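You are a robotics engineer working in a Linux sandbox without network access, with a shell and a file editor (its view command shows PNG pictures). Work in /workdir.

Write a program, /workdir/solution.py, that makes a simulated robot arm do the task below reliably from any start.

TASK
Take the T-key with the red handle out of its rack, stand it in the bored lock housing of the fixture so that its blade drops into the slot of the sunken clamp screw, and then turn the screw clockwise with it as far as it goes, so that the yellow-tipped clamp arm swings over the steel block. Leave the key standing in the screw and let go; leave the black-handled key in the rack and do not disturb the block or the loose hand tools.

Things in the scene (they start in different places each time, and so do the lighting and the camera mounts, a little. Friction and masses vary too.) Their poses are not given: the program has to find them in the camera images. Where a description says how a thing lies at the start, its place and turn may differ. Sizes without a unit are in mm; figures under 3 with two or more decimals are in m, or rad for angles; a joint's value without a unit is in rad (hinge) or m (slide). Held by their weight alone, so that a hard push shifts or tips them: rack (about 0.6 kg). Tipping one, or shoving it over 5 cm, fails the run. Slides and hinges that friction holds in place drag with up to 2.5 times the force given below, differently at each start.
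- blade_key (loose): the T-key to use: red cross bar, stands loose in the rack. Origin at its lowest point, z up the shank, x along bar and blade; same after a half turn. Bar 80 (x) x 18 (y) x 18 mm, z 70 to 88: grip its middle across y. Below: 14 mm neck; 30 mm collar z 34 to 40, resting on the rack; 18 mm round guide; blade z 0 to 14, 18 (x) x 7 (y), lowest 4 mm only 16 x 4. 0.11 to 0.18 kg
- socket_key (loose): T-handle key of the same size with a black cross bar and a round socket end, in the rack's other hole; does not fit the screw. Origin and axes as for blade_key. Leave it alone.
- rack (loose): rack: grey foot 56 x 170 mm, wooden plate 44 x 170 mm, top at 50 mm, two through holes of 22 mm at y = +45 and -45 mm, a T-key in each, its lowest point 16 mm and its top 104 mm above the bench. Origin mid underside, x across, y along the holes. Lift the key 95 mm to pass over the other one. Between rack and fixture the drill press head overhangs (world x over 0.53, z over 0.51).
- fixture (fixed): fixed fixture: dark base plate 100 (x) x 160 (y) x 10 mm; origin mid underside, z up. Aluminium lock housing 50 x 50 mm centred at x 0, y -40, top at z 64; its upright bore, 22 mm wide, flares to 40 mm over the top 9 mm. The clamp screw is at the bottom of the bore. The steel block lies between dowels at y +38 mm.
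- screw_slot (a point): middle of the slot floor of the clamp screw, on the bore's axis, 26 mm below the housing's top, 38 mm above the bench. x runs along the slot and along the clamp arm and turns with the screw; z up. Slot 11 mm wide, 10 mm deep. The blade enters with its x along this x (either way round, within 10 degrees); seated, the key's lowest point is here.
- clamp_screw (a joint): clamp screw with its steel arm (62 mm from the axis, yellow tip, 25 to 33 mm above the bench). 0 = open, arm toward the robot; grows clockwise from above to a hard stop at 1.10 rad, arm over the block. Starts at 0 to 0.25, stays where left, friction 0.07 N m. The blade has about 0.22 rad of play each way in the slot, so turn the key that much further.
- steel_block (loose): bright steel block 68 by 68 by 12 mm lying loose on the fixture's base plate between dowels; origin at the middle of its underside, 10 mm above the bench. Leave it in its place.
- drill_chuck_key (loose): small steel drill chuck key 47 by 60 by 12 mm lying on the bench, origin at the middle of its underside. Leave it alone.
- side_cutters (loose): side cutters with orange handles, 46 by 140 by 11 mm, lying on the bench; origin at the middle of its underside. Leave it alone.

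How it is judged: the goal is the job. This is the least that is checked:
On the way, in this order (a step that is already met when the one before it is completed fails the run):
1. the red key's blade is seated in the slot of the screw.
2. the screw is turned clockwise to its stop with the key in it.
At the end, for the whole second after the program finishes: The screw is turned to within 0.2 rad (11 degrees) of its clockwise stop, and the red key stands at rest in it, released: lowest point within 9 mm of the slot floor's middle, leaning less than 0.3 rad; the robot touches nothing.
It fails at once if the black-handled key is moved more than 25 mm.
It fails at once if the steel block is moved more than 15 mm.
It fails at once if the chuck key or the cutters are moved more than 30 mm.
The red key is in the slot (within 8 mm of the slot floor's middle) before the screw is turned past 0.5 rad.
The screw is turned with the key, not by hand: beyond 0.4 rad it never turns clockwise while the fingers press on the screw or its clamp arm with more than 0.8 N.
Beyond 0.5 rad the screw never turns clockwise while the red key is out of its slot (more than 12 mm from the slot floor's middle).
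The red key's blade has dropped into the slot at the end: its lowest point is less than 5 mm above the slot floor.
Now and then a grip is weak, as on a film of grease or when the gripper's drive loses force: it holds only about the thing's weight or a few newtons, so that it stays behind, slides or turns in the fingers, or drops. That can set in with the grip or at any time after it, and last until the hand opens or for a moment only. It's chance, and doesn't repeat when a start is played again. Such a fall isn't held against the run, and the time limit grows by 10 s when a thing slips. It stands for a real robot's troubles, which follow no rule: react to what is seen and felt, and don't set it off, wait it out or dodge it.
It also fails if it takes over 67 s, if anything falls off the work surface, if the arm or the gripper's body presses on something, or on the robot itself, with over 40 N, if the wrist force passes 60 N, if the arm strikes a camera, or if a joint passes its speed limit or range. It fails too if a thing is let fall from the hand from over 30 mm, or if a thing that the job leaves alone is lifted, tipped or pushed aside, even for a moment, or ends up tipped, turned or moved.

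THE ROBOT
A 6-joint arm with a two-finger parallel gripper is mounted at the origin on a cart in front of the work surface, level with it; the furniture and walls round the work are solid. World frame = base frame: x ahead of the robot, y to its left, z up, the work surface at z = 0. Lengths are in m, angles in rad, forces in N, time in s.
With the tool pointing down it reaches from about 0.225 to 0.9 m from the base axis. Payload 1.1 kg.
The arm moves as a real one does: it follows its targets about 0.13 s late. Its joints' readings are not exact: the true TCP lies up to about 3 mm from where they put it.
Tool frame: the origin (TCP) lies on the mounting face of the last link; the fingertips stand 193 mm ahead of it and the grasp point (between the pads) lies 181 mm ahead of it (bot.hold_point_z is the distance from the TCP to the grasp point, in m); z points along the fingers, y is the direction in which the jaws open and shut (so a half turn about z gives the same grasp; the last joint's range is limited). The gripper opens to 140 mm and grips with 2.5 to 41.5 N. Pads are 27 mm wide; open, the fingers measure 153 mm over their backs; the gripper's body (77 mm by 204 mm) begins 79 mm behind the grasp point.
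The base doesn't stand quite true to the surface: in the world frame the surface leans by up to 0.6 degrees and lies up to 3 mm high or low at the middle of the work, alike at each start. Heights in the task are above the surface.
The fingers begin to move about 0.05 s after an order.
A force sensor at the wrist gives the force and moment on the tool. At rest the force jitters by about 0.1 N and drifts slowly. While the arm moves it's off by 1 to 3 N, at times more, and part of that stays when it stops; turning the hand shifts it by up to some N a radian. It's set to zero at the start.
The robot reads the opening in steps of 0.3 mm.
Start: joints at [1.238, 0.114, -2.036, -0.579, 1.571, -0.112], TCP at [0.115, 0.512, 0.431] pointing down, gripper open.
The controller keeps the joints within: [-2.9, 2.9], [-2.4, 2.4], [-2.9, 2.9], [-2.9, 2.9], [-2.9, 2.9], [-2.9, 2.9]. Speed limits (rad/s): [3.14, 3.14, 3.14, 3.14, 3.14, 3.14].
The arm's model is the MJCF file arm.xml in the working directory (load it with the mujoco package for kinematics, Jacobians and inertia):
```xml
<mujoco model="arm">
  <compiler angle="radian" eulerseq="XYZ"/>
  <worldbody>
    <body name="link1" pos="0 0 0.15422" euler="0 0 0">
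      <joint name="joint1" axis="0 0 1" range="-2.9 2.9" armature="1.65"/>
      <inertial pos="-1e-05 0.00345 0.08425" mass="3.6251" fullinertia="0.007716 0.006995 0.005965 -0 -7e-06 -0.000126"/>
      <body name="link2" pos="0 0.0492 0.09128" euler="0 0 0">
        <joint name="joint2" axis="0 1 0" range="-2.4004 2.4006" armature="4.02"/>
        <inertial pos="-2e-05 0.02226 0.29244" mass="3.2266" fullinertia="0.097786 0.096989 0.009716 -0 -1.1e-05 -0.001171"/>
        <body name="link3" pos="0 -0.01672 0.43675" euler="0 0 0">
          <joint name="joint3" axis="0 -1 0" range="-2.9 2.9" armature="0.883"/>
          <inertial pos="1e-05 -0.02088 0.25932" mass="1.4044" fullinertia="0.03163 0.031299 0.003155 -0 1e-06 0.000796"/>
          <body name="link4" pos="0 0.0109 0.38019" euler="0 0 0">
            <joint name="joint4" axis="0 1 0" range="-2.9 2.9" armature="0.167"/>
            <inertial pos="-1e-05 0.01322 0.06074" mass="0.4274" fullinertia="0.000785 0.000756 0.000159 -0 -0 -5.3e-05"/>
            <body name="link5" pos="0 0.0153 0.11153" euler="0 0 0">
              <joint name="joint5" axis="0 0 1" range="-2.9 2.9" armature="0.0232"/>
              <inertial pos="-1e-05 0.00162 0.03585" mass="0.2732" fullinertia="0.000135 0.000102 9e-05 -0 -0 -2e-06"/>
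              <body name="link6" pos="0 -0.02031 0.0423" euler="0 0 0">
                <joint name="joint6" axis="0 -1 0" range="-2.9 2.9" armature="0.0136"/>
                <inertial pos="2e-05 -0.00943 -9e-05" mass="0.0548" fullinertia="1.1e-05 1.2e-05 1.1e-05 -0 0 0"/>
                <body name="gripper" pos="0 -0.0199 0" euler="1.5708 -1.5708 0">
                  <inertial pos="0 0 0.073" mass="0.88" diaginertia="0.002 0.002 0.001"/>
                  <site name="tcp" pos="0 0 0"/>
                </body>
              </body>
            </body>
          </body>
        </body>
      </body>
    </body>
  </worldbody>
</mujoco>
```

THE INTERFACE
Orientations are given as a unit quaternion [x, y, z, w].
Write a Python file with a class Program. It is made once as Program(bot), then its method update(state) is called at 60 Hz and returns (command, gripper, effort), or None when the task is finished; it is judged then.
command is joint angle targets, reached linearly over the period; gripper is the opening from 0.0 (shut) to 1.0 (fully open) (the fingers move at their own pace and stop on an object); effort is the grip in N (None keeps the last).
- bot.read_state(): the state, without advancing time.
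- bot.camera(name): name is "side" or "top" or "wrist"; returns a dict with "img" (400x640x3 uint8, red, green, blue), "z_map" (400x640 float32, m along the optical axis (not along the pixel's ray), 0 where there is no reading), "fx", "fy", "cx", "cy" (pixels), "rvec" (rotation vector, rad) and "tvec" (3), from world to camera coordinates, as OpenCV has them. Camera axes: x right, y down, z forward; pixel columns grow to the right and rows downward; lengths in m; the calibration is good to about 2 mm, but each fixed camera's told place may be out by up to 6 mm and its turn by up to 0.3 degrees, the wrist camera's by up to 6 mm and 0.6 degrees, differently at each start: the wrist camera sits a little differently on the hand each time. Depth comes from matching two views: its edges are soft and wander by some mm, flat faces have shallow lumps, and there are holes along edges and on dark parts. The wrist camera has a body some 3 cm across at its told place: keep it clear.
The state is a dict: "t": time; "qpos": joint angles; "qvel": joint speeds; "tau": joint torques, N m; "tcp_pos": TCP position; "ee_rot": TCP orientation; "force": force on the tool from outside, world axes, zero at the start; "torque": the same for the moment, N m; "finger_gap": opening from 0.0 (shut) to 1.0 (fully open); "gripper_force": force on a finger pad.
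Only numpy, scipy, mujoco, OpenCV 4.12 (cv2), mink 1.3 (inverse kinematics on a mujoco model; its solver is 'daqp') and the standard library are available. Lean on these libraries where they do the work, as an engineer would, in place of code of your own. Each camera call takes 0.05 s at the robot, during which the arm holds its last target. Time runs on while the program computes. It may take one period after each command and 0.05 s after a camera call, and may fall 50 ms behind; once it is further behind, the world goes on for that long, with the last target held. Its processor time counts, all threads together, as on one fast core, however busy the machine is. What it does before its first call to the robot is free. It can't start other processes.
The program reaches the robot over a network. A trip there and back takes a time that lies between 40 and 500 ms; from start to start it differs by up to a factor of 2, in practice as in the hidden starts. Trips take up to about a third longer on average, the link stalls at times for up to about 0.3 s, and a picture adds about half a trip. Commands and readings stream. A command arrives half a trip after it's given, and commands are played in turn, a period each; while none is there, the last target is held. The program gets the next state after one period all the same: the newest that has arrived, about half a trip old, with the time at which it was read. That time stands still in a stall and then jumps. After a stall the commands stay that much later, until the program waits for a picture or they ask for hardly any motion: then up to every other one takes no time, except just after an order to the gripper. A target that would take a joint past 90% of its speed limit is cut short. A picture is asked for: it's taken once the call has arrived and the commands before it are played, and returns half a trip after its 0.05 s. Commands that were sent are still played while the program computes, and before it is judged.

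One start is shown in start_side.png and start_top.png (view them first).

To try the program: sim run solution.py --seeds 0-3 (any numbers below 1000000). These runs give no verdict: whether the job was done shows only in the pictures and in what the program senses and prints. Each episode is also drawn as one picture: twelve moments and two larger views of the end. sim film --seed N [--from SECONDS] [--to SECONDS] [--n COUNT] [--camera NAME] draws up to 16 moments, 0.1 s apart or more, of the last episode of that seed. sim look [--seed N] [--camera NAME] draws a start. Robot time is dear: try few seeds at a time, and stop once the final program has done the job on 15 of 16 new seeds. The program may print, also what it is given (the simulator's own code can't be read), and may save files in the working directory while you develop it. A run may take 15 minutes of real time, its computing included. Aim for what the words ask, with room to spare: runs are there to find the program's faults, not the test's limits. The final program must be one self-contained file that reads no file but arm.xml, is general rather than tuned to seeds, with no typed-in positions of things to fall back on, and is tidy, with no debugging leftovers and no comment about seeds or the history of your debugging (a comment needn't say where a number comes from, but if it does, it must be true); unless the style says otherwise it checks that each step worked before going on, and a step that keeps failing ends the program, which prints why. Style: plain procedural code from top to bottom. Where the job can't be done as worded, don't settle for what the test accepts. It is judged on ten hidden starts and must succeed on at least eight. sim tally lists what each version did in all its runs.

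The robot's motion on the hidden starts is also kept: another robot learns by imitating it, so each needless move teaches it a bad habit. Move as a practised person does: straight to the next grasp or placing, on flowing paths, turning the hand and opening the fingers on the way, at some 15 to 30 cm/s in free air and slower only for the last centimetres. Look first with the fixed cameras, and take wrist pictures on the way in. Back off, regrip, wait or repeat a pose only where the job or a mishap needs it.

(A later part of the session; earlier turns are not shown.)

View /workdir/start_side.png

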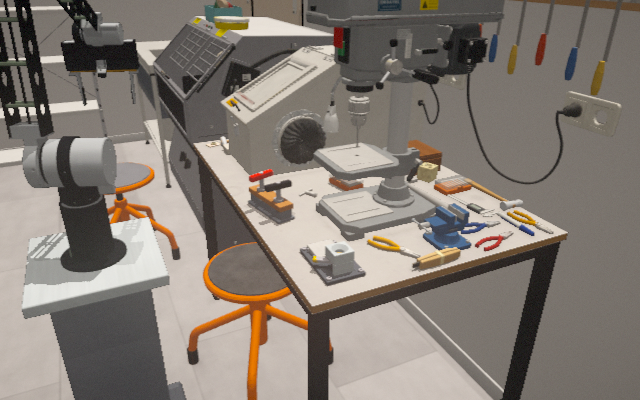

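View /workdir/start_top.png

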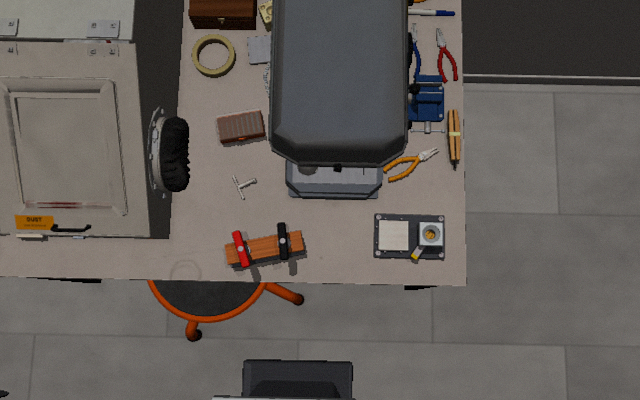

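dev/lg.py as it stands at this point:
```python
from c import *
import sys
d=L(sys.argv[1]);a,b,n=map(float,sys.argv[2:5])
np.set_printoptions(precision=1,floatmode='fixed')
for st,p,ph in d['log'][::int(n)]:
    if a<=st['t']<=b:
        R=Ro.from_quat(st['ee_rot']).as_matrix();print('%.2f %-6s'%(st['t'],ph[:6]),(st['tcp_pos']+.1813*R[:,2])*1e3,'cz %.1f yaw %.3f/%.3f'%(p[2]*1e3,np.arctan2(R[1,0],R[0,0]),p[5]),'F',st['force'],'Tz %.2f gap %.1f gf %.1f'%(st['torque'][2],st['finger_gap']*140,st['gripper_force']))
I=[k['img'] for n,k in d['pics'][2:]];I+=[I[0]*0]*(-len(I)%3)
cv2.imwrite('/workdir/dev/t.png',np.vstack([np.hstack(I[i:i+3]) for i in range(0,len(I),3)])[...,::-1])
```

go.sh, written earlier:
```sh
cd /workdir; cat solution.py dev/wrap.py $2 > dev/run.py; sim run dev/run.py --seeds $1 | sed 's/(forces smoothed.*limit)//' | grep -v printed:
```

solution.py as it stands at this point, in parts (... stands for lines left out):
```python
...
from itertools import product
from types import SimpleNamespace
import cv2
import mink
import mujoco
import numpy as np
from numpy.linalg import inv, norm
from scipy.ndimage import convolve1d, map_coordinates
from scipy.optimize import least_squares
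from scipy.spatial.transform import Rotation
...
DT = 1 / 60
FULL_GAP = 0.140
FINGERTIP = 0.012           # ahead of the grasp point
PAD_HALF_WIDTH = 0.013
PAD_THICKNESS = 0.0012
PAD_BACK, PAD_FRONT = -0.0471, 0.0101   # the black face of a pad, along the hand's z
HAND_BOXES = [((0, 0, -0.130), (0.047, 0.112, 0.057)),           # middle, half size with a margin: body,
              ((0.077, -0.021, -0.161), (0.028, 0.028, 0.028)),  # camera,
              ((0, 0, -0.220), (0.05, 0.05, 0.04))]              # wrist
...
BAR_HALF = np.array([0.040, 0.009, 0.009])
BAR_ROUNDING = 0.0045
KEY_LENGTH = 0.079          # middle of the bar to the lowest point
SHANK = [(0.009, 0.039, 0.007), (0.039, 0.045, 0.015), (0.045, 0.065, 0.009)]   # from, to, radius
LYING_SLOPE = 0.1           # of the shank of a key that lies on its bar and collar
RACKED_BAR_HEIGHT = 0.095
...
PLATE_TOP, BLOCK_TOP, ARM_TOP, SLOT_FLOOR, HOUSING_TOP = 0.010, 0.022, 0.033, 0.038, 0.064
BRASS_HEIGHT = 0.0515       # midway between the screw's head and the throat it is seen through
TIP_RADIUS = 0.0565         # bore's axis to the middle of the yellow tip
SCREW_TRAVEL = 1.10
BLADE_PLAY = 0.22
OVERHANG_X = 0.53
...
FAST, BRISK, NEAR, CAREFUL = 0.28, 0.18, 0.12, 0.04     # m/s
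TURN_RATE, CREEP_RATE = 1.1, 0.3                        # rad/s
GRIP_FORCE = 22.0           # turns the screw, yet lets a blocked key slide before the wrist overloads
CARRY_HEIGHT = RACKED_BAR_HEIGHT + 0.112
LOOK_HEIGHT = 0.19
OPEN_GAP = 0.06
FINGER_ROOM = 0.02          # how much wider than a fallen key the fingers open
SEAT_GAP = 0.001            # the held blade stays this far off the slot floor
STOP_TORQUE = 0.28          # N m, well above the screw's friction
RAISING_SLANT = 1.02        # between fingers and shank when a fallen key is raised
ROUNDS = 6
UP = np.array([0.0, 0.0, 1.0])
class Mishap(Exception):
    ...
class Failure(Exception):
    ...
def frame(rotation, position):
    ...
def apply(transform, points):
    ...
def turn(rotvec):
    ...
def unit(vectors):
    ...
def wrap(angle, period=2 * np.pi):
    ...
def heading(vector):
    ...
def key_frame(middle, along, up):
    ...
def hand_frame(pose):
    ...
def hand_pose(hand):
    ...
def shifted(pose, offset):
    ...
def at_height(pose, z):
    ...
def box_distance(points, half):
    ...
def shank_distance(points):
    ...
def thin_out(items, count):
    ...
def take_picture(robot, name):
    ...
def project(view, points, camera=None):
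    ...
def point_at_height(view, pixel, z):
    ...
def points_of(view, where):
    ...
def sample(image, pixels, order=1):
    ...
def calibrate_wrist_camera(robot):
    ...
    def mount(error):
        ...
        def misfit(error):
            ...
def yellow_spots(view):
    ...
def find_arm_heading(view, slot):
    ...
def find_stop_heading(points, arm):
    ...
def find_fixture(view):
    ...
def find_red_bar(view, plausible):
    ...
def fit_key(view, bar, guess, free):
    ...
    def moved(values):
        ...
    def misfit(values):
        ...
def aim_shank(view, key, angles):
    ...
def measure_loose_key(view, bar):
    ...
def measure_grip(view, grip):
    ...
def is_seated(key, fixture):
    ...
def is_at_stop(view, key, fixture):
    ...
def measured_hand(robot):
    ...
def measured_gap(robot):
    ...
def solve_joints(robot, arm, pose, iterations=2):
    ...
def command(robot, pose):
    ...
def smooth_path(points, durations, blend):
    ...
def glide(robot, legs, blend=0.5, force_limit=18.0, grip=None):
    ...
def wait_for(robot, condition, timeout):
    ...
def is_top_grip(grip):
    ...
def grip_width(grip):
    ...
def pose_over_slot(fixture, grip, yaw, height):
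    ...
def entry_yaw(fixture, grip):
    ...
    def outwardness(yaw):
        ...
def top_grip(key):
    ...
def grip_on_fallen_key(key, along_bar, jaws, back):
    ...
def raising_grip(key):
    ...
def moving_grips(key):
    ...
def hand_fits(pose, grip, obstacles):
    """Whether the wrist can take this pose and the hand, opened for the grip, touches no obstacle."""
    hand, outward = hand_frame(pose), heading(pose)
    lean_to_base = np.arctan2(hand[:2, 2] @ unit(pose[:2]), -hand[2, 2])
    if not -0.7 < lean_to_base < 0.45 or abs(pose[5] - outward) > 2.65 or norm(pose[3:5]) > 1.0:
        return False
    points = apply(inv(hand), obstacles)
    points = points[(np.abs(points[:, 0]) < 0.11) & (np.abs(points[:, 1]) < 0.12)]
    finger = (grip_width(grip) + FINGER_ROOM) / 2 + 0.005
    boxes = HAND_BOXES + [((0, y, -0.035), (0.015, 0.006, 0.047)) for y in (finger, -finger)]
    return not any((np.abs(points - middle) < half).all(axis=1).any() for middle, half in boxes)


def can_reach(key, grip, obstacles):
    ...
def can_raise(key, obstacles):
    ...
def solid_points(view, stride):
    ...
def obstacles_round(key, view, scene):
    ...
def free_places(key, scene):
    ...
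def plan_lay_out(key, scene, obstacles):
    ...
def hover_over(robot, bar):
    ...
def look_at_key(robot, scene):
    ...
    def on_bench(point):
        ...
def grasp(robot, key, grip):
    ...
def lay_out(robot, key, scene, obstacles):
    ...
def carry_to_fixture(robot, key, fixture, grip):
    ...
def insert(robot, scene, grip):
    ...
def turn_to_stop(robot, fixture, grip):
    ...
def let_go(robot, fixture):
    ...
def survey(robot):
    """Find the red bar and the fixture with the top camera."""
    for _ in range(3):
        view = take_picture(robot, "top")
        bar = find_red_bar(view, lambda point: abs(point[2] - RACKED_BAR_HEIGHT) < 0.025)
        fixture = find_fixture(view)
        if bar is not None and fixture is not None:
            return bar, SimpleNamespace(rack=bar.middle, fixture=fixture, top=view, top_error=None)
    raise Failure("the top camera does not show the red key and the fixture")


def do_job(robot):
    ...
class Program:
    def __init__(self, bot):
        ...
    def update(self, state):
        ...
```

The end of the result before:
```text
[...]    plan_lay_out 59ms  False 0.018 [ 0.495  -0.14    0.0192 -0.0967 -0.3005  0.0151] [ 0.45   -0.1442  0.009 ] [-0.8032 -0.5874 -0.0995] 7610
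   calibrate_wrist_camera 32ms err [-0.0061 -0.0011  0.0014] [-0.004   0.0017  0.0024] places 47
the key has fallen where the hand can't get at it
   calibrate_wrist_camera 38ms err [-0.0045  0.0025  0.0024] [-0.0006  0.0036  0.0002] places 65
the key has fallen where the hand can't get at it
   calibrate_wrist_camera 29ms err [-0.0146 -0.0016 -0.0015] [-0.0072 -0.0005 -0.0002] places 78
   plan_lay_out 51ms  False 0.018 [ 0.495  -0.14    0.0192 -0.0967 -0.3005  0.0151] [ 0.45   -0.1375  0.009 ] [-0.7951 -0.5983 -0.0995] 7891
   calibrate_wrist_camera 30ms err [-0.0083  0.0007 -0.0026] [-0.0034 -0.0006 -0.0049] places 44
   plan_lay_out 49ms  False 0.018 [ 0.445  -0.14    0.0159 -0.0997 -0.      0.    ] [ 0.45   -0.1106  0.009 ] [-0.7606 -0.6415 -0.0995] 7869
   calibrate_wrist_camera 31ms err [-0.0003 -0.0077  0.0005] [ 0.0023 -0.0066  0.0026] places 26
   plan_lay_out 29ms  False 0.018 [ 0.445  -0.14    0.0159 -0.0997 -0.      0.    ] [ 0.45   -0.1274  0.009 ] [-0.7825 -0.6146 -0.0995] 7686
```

```bash
cd /workdir; cat > dev/e.py <<'E'
s=open('/workdir/solution.py').read()
def R(a,b):
    global s
    assert a in s,a
    s=s.replace(a,b)
def B(a,b,n):
    global s
    i=s.index(a);j=s.index(b,i);s=s[:i]+n+s[j:]
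def W():open('/workdir/solution.py','w').write(s)
E
cat > dev/ed.py <<'E'
from e import *
R('''            return bar, SimpleNamespace(rack''','''            bar.middle = point_at_height(view, np.argwhere(bar.mask).mean(axis=0)[::-1], bar.middle[2])
            return bar, SimpleNamespace(rack''')
B('    finger = (grip_width(grip) + FINGER_ROOM)','    return not any','''    pad = (grip_width(grip) + FINGER_ROOM) / 2
    boxes = HAND_BOXES + [((0, side * (pad + half[1]), z), half) for side in (1, -1) for z, half in FINGER_BOXES]
''')
R('''# wrist
''','''# wrist
FINGER_BOXES = [(-0.015, (0.015, 0.006, 0.027)), (-0.060, (0.016, 0.012, 0.020))]   # z, half size: tip, root
''')
W()
E
python dev/ed.py; sh dev/go.sh 11-14 dev/drop.py
```

```text
seed 11: ran (37.78 s, 0.08 s of it while the program computed)
  peaks : {'wrist_N': 6.96, 'joint_speed': 0.45}
      key-slot mm [ 21.437  299.0421  56.118 ] up [0. 0. 1.] yaw-stop 1.509 arm0-stop 1.090
      DROP at [ 0.4878 -0.245   0.1856]
    Mishap: the key is no longer in the hand.
      key-slot mm [-76.9075 107.0618 -27.7564] up [-0.6901  0.7158 -0.1068] yaw-stop -0.519 arm0-stop 1.090
      key-slot mm [-45.8933 177.6099 -28.3464] up [-0.8121 -0.5752 -0.0975] yaw-stop 0.901 arm0-stop 1.090
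      grip shift mm [-0.     -1.5557 -3.4299] deg [-0.0101 -0.      0.    ]
      key-slot mm [-1.6338  0.3212 79.9933] up [0. 0. 1.] yaw-stop 1.085 arm0-stop 1.080
      key-slot mm [-0.1158  0.0053 79.8574] up [0. 0. 1.] yaw-stop -0.249 arm0-stop 1.080
    Done: the key stands in the screw and the clamp arm is at its stop.
      final arm-stop 0.008
      r_869036 hover_over 0.0, grasp 3.1, carry_to_fixture 4.5, insert 6.5, let_go 6.5, hover_over 7.5, lay_out 8.5, grasp 8.5, let_go 15.1, grasp 16.7, carry_to_fixture 21.8, insert 26.3, let_go 28.2, hover_over 29.5, grasp 31.8, turn_to_stop 33.0, let_go 35.1
seed 12: ran (39.87 s, 0.05 s of it while the program computed)
  peaks : {'wrist_N': 6.06, 'joint_speed': 0.45}
      key-slot mm [ -6.1605 326.2301  56.6516] up [0. 0. 1.] yaw-stop -1.413 arm0-stop 1.060
      DROP at [0.4662 0.0001 0.1978]
    Mishap: the key slipped out of the fingers.
      key-slot mm [ -3.7396 198.0387 -27.8468] up [ 0.1536  0.9825 -0.1054] yaw-stop 1.557 arm0-stop 1.060
      key-slot mm [-24.2865 196.1585 -27.7565] up [-0.774  -0.6248 -0.1031] yaw-stop 0.821 arm0-stop 1.060
      grip shift mm [-0.     -1.3014 -2.5663] deg [ 0.159 -0.    -0.   ]
    The bore is not in view; looking again.
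      grip shift mm [-0.     -0.0208  0.0242] deg [0.3532 0.     0.    ]
      key-slot mm [-1.9745  0.7114 80.0524] up [0. 0. 1.] yaw-stop 1.068 arm0-stop 1.060
      key-slot mm [-3.5908  0.3549 80.0111] up [0. 0. 1.] yaw-stop -0.208 arm0-stop 1.060
    Done: the key stands in the screw and the clamp arm is at its stop.
      final arm-stop 0.026
      r_33696 hover_over 0.0, grasp 2.9, carry_to_fixture 4.3, let_go 5.7, lay_out 6.3, grasp 6.3, let_go 13.7, hover_over 15.2, grasp 18.2, carry_to_fixture 22.4, insert 26.9, let_go 29.7, hover_over 30.9, grasp 33.3, turn_to_stop 34.7, let_go 36.8
seed 13: ran (36.11 s)
  peaks : {'wrist_N': 2.95, 'joint_speed': 0.45}
      key-slot mm [ -8.1994 332.6096  56.7316] up [0. 0. 1.] yaw-stop -1.281 arm0-stop 1.000
      DROP at [ 0.4923 -0.054   0.207 ]
    Mishap: the key slipped out of the fingers.
      key-slot mm [-16.9858 166.9761 -27.4925] up [ 0.0514 -0.9938 -0.0991] yaw-stop -1.273 arm0-stop 1.000
      key-slot mm [-16.2494 164.7298 -27.4104] up [-0.6054 -0.7892 -0.1027] yaw-stop 1.161 arm0-stop 1.000
      grip shift mm [ 0.     -0.8913 -2.1524] deg [ 0.1705 -0.      0.    ]
    The bore is not in view; looking again.
      grip shift mm [-0.     -0.0688  0.0791] deg [ 0.0041 -0.     -0.    ]
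      key-slot mm [-1.8945  0.8475 79.7764] up [0. 0. 1.] yaw-stop 1.042 arm0-stop 1.040
      key-slot mm [ 0.1987 -0.3551 79.7846] up [0. 0. 1.] yaw-stop -0.232 arm0-stop 1.040
    Done: the key stands in the screw and the clamp arm is at its stop.
      final arm-stop 0.013
      r_645979 hover_over 0.0, grasp 3.0, carry_to_fixture 4.2, let_go 5.8, lay_out 6.5, grasp 6.5, let_go 12.7, hover_over 14.3, grasp 15.4, carry_to_fixture 19.5, insert 23.6, let_go 26.6, hover_over 27.9, grasp 30.3, turn_to_stop 31.5, let_go 33.5
seed 14: ran (24.58 s)
  peaks : {'wrist_N': 2.97, 'joint_speed': 0.44}
      key-slot mm [-27.9866 435.8899  56.1069] up [0. 0. 1.] yaw-stop 1.260 arm0-stop 1.090
      DROP at [0.4705 0.1429 0.19  ]
    Mishap: the key slipped out of the fingers.
      key-slot mm [-20.4072 480.8995  60.5063] up [0.1216 0.6703 0.7321] yaw-stop 1.237 arm0-stop 1.090
      grip shift mm [-0.      0.1716 -0.2884] deg [-0.1442 -0.      0.    ]
      key-slot mm [-1.133  -0.555  79.5898] up [0. 0. 1.] yaw-stop 1.041 arm0-stop 1.040
      key-slot mm [ 0.1659  0.1325 79.5249] up [0. 0. 1.] yaw-stop -0.240 arm0-stop 1.040
    Done: the key stands in the screw and the clamp arm is at its stop.
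      final arm-stop 0.008
      r_646943 hover_over 0.0, grasp 2.6, carry_to_fixture 3.8, let_go 5.2, hover_over 5.8, grasp 7.0, carry_to_fixture 10.1, insert 13.3, let_go 15.1, hover_over 16.3, grasp 18.7, turn_to_stop 19.9, let_go 21.9
seed 11 drawn, picture: /workdir/pics/film_29_11.png
seed 12 drawn, picture: /workdir/pics/film_29_12.png
seed 13 drawn, picture: /workdir/pics/film_29_13.png
seed 14 drawn, picture: /workdir/pics/film_29_14.png
4 run
```

```bash
cd /workdir; python dev/lg.py r_33696 28.5 30.5 8; sim film --seed 14 --from 5 --to 19 --n 16
```

View /workdir/dev/t.png

View /workdir/pics/film_29_14.png

```text
28.57 insert [ 419.9 -376.9  164.9] cz 164.5 yaw 0.931/0.942 F [-0.5 -0.0 -1.4] Tz -0.02 gap 80.1 gf 22.0
28.71 insert [ 436.0 -359.1  164.5] cz 162.9 yaw 0.937/0.947 F [-0.1  1.6 -2.3] Tz -0.03 gap 80.1 gf 22.0
28.84 insert [ 451.9 -341.4  164.1] cz 154.6 yaw 0.943/0.949 F [ 0.0  0.3 -0.4] Tz -0.03 gap 80.1 gf 22.0
28.98 insert [ 463.4 -328.4  161.5] cz 143.8 yaw 0.952/0.949 F [ 0.7  1.5 -1.0] Tz -0.04 gap 80.1 gf 22.0
29.11 insert [ 466.7 -325.2  152.7] cz 135.9 yaw 0.953/0.949 F [ 0.0  1.0 -1.5] Tz -0.06 gap 80.1 gf 22.0
29.24 insert [ 466.6 -324.9  141.6] cz 130.5 yaw 0.948/0.949 F [-0.1  0.9 -2.3] Tz -0.04 gap 80.1 gf 22.0
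29.38 insert [ 466.7 -324.9  134.4] cz 125.2 yaw 0.947/0.949 F [-0.2  0.7 -1.4] Tz -0.04 gap 80.1 gf 22.0
29.51 insert [ 466.8 -325.2  129.3] cz 121.0 yaw 0.949/0.949 F [-0.7  0.7 -1.4] Tz -0.04 gap 80.1 gf 22.0
29.64 insert [ 466.8 -325.1  124.1] cz 120.1 yaw 0.949/0.949 F [-0.2  0.6 -2.0] Tz -0.03 gap 80.1 gf 22.0
29.77 let_go [ 466.7 -324.9  120.7] cz 120.1 yaw 0.948/0.949 F [-0.1  0.7 -1.9] Tz -0.03 gap 80.1 gf 22.0
29.91 let_go [ 467.0 -325.2  120.5] cz 120.1 yaw 0.950/0.949 F [-0.2  0.4 -0.1] Tz -0.05 gap 95.2 gf 0.0
30.04 let_go [ 467.0 -325.2  120.5] cz 122.2 yaw 0.950/0.949 F [-0.0  0.8 -0.1] Tz -0.04 gap 99.8 gf 0.0
30.18 let_go [ 466.1 -325.4  120.3] cz 131.4 yaw 0.948/0.949 F [-0.4  1.6 -0.5] Tz -0.03 gap 100.1 gf 0.0
30.31 let_go [ 463.2 -328.5  122.4] cz 144.6 yaw 0.946/0.949 F [ 0.3  1.5 -1.2] Tz -0.03 gap 100.1 gf 0.0
30.43 let_go [ 456.1 -339.2  130.7] cz 159.6 yaw 0.945/0.949 F [-0.7  0.9 -0.2] Tz -0.03 gap 100.1 gf 0.0
picture: /workdir/pics/part_0_14.png
```

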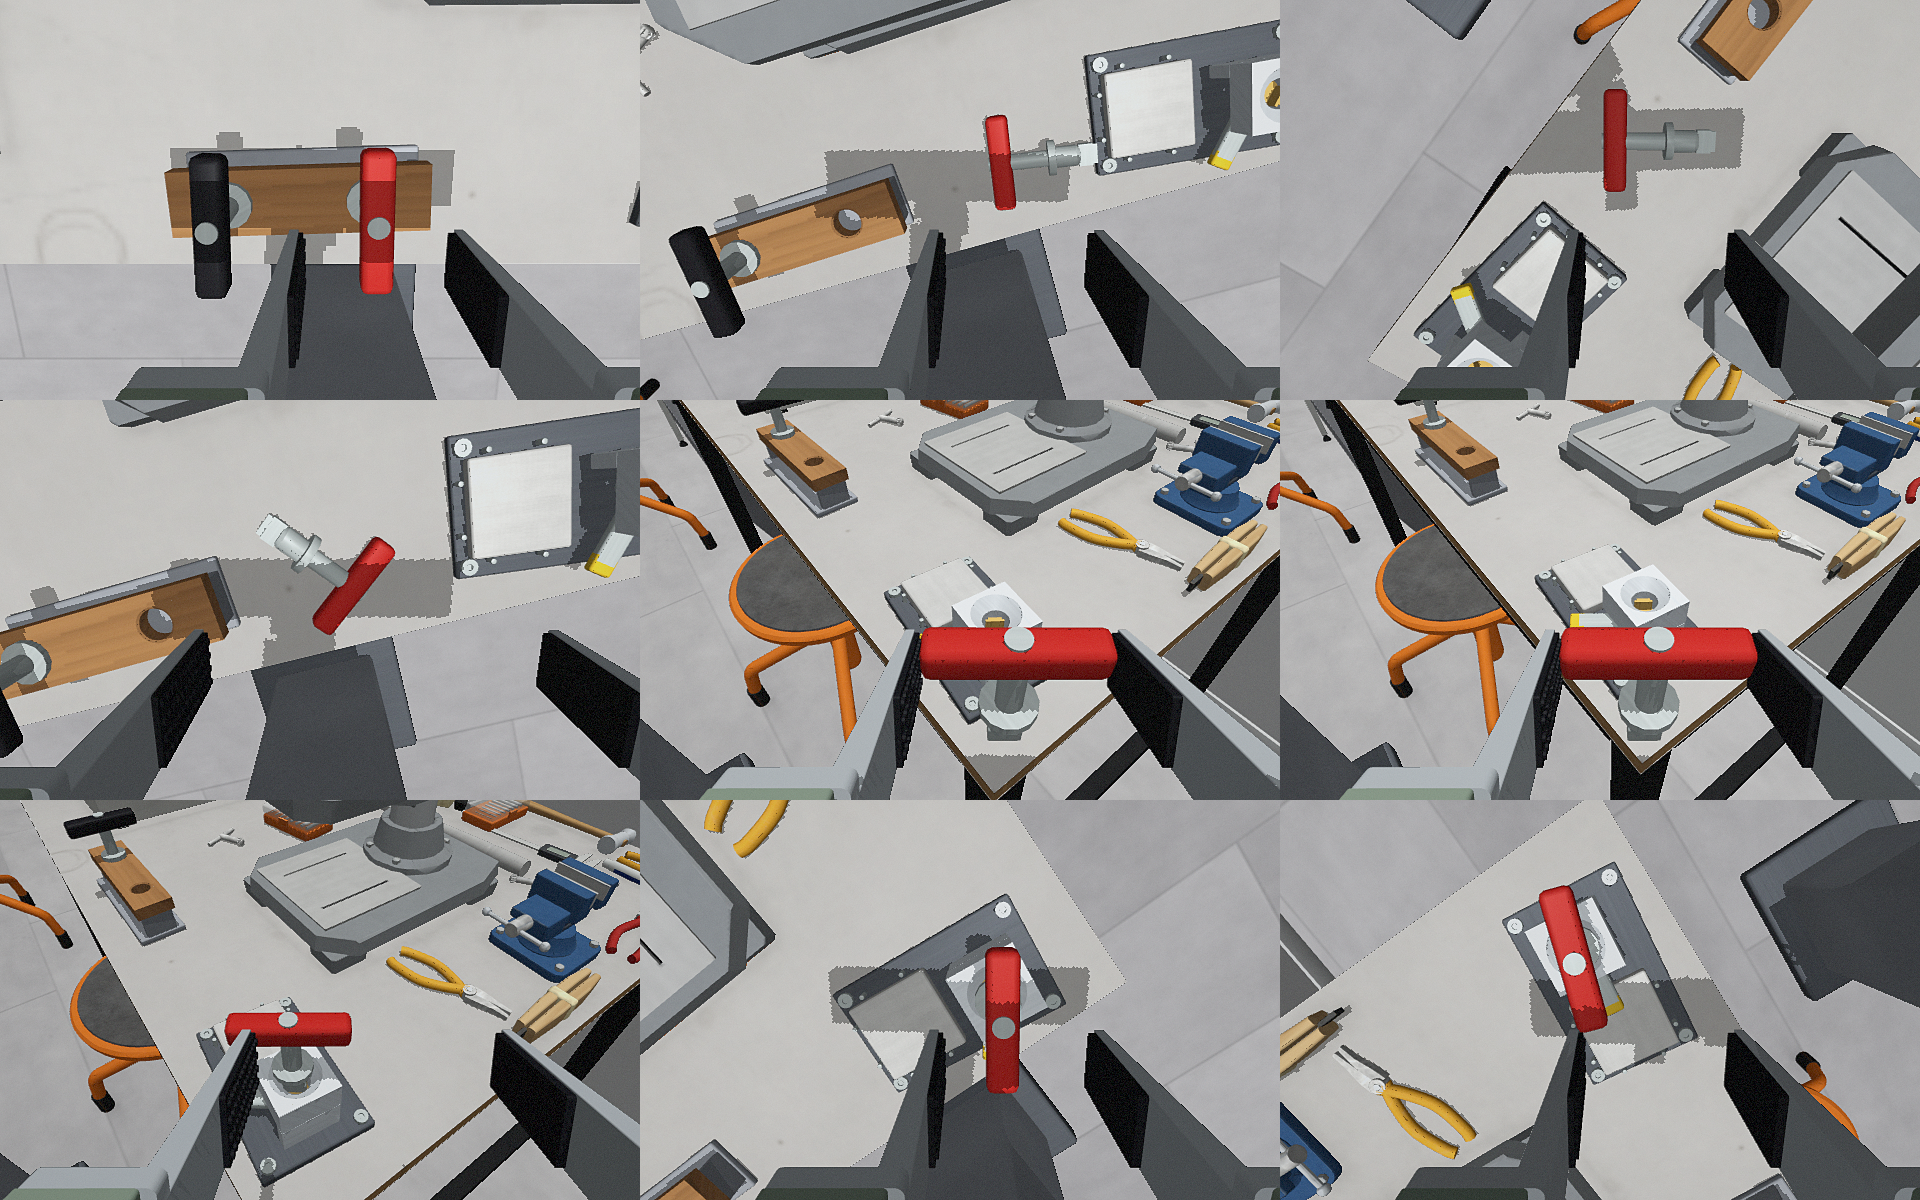

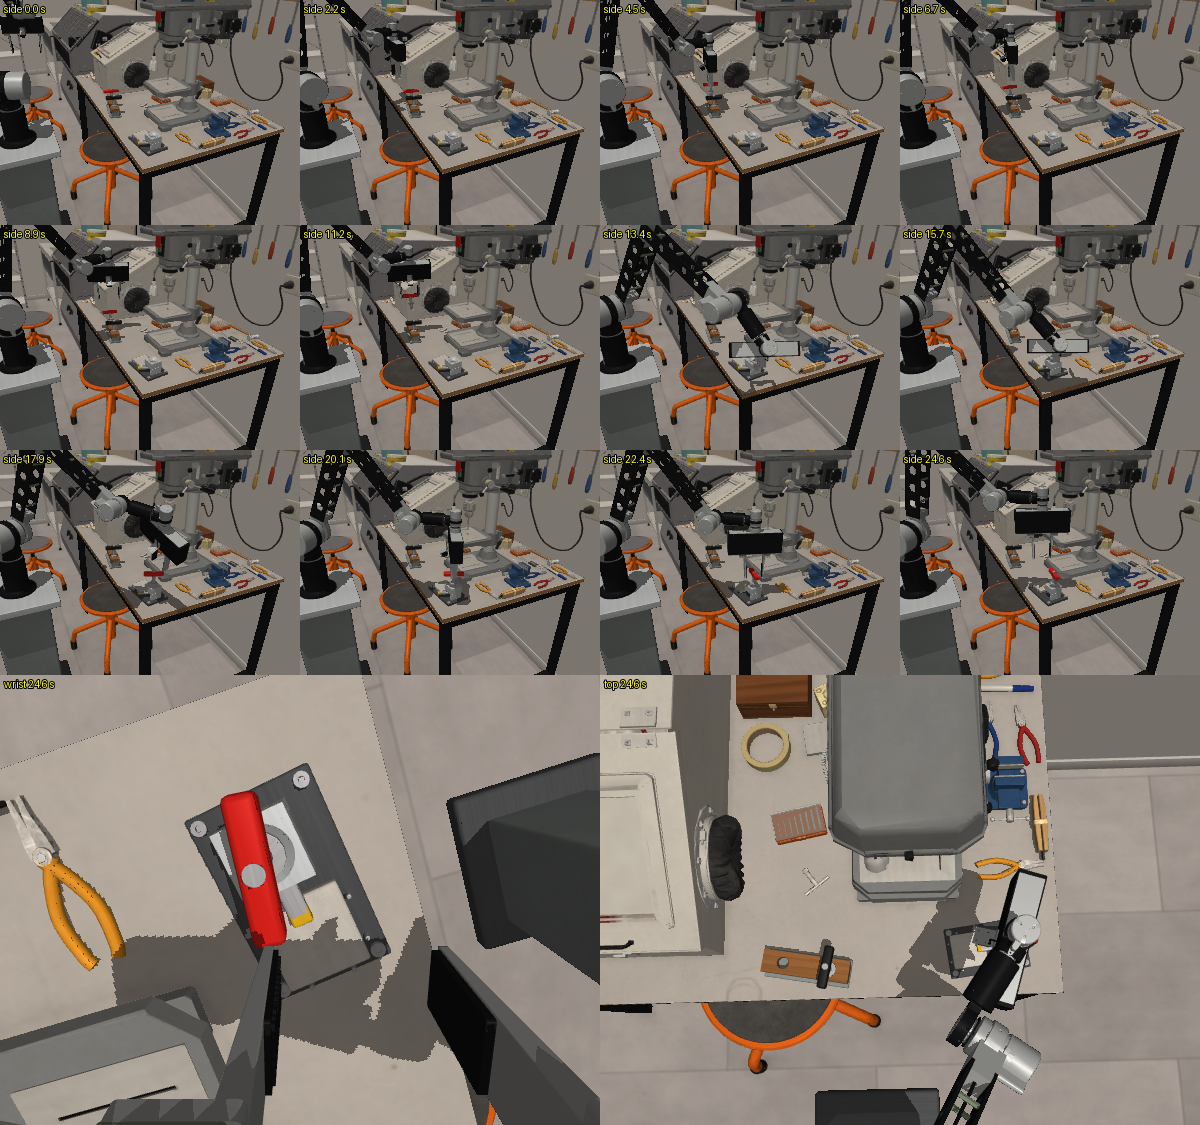

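```bash
cd /workdir; cat > dev/ed.py <<'E'
from e import *
R('[-0.11, 0, -0.015]','[-0.13, 0, -0.015]')
R('arm - SCREW_TRAVEL + np.arange(-0.2, 0.7, 0.01)','arm - np.arange(-0.15, SCREW_TRAVEL + 0.15, 0.01)')
R('''def find_fixture(view):
    """Brass sunk in a flat top with a yellow tip beside it: the slot floor and the arm's headings."""
''','''def find_fixture(view, known=None):
    """Brass sunk in a flat top with a yellow tip beside it: the slot floor and the arm's headings.

    An earlier sighting, `known`, rules out look-alikes and stands in for a hidden tip.
    """
''')
R('''        arm = find_arm_heading(view, slot)
        if arm is not None:
''','''        if known and norm(slot - known.slot) > 0.03:
            continue
        arm = find_arm_heading(view, slot)
        if arm is None and known and spot.area > 200e-6:
            arm = known.arm
        if arm is not None:
''')
R('fixture = find_fixture(view)\n        scene','fixture = find_fixture(view, scene.fixture)\n        scene')
R('''    force_before = robot.force
''','''    force_offset = robot.force
''')
R('''        if norm(robot.force - force_before) > force_limit:
''','''        force_offset = force_offset + DT * (robot.force - force_offset)     # follows the sensor's drift
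        if norm(robot.force - force_offset) > force_limit:
''')
B('def top_grip','    return frame(np.diag','''def top_grip(key, hand):
    """Across the middle of the bar, the way round that the hand is nearer to."""
    side = 1 if key[:3, 0] @ hand[:3, 0] > 0 else -1
''')
R('''def free_places''','''def grip_to_carry(key, view, scene):
    """A grip that can bring the key upright into the bore, or None if it must be laid out first."""
    grip = top_grip(key, view.hand)
    if key[2, 2] > 0.95:
        return grip
    obstacles = obstacles_round(key, view, scene)
    if key[2, 2] > 0.75 and can_reach(key, grip, obstacles):
        return grip
    return raising_grip(key) if can_raise(key, obstacles) else None


def free_places''')
B('            if key[2, 2] > 0.75:\n','            else:\n                yield from grasp','''            grip = grip_to_carry(key, view, scene)
            if grip is None:
                yield from lay_out(robot, key, view, scene)
''')
R('def lay_out(robot, key, scene, obstacles)','def lay_out(robot, key, view, scene)')
R('grip, place = plan_lay_out(key, scene, obstacles)','grip, place = plan_lay_out(key, scene, obstacles_round(key, view, scene))')
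R('''            for share in np.linspace(1, 0, 10)[:, None] * robot.step:
                yield command(robot, robot.pose + share)''','''            for braking_step in np.linspace(robot.step, 0, 10):
                yield command(robot, robot.pose + braking_step)''')
W()
E
python dev/ed.py
cat > dev/weak.py <<'E'
_n=[0]
def _inject(s,st,c):
    if _ph[0]=='turn_to_stop' and _n[0]<2:
        _n[0]=1
        if st['t']>s.robot.t0+.1+int(abs(_D['pics'][0][1]['tvec'][0])*1e7)%10*.1:return c[0],c[1],2.5
    elif _n[0]:_n[0]=2
    return c
E
cat > dev/block.py <<'E'
_ff=find_fixture;_n=[0]
def find_fixture(v,k=None):
    f=_ff(v,k);_n[0]+=1
    if _n[0]==2:
        if int(abs(_D['pics'][0][1]['tvec'][0])*1e7)%2:f.arm+=.9;print('  BAD ARM')
        else:f.slot=f.slot+[.006,-.005,0];print('  BAD POS')
    return f
E
sh dev/go.sh 15-16 dev/weak.py; sh dev/go.sh 1-2 dev/block.py
```

```text
seed 15: ran (13.72 s)
  peaks : {'wrist_N': 3.85, 'joint_speed': 0.35}
      key-slot mm [  4.5301 437.1489  55.8549] up [0. 0. 1.] yaw-stop -1.491 arm0-stop 0.900
      grip shift mm [ 0.3457  0.     -0.0049] deg [ 0.     -0.5432  0.    ]
    Mishap: the key twisted in the fingers.
      key-slot mm [ 0.9245  0.1149 78.8427] up [0. 0. 1.] yaw-stop -0.250 arm0-stop 0.870
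    Done: the key stands in the screw and the clamp arm is at its stop.
      final arm-stop -0.013
      r_719386 hover_over 0.0, grasp 2.7, carry_to_fixture 4.0, insert 6.4, turn_to_stop 8.1, let_go 10.6
seed 16: ran (13.56 s)
  peaks : {'wrist_N': 2.31, 'joint_speed': 0.35}
      key-slot mm [  3.8757 368.03    56.7732] up [0. 0. 1.] yaw-stop -1.231 arm0-stop 0.950
      grip shift mm [ 0.1862  0.     -0.0332] deg [-0.     -0.5013 -0.    ]
    Mishap: the key twisted in the fingers.
      key-slot mm [-1.2307 -2.8609 78.8626] up [0. 0. 1.] yaw-stop -0.258 arm0-stop 0.940
    Done: the key stands in the screw and the clamp arm is at its stop.
      final arm-stop -0.006
      r_810965 hover_over 0.0, grasp 3.0, carry_to_fixture 4.3, insert 6.5, turn_to_stop 7.9, let_go 10.6
seed 15 drawn, picture: /workdir/pics/film_31_15.png
seed 16 drawn, picture: /workdir/pics/film_31_16.png
2 run
seed 1: ran (16.26 s)
  peaks : {'wrist_N': 21.62, 'joint_speed': 0.39}
      key-slot mm [-50.8603 363.7018  57.333 ] up [0. 0. 1.] yaw-stop 1.388 arm0-stop 0.860
      BAD ARM
      grip shift mm [0.13  0.    0.282] deg [-0.     -0.4888 -0.    ]
    The blade did not enter the slot; looking again.
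      grip shift mm [ 0.289  -0.      0.2792] deg [ 0.     -1.7112 -0.    ]
      key-slot mm [-0.2584  0.0365 78.9049] up [0. 0. 1.] yaw-stop -0.256 arm0-stop 0.840
    Done: the key stands in the screw and the clamp arm is at its stop.
      final arm-stop -0.014
      r_775787 hover_over 0.0, grasp 2.7, carry_to_fixture 4.0, insert 6.2, turn_to_stop 11.5, let_go 13.6
seed 2: ran (15.18 s)
  peaks : {'wrist_N': 25.81, 'joint_speed': 0.36}
      key-slot mm [-41.4897 359.9895  54.7641] up [0. 0. 1.] yaw-stop -1.492 arm0-stop 1.070
      BAD POS
      grip shift mm [ 0.1709 -0.      0.2999] deg [-0.    -0.575 -0.   ]
    The blade did not enter the slot; looking again.
      grip shift mm [ 0.4389 -0.      0.4147] deg [-0.     -2.2674 -0.    ]
      key-slot mm [ 0.2834  0.0571 79.0406] up [0. 0. 1.] yaw-stop -0.265 arm0-stop 1.050
    Done: the key stands in the screw and the clamp arm is at its stop.
      final arm-stop -0.018
      r_660982 hover_over 0.0, grasp 2.8, carry_to_fixture 4.1, insert 6.2, turn_to_stop 10.3, let_go 12.5
seed 1 drawn, picture: /workdir/pics/film_33_1.png
seed 2 drawn, picture: /workdir/pics/film_33_2.png
2 run
```

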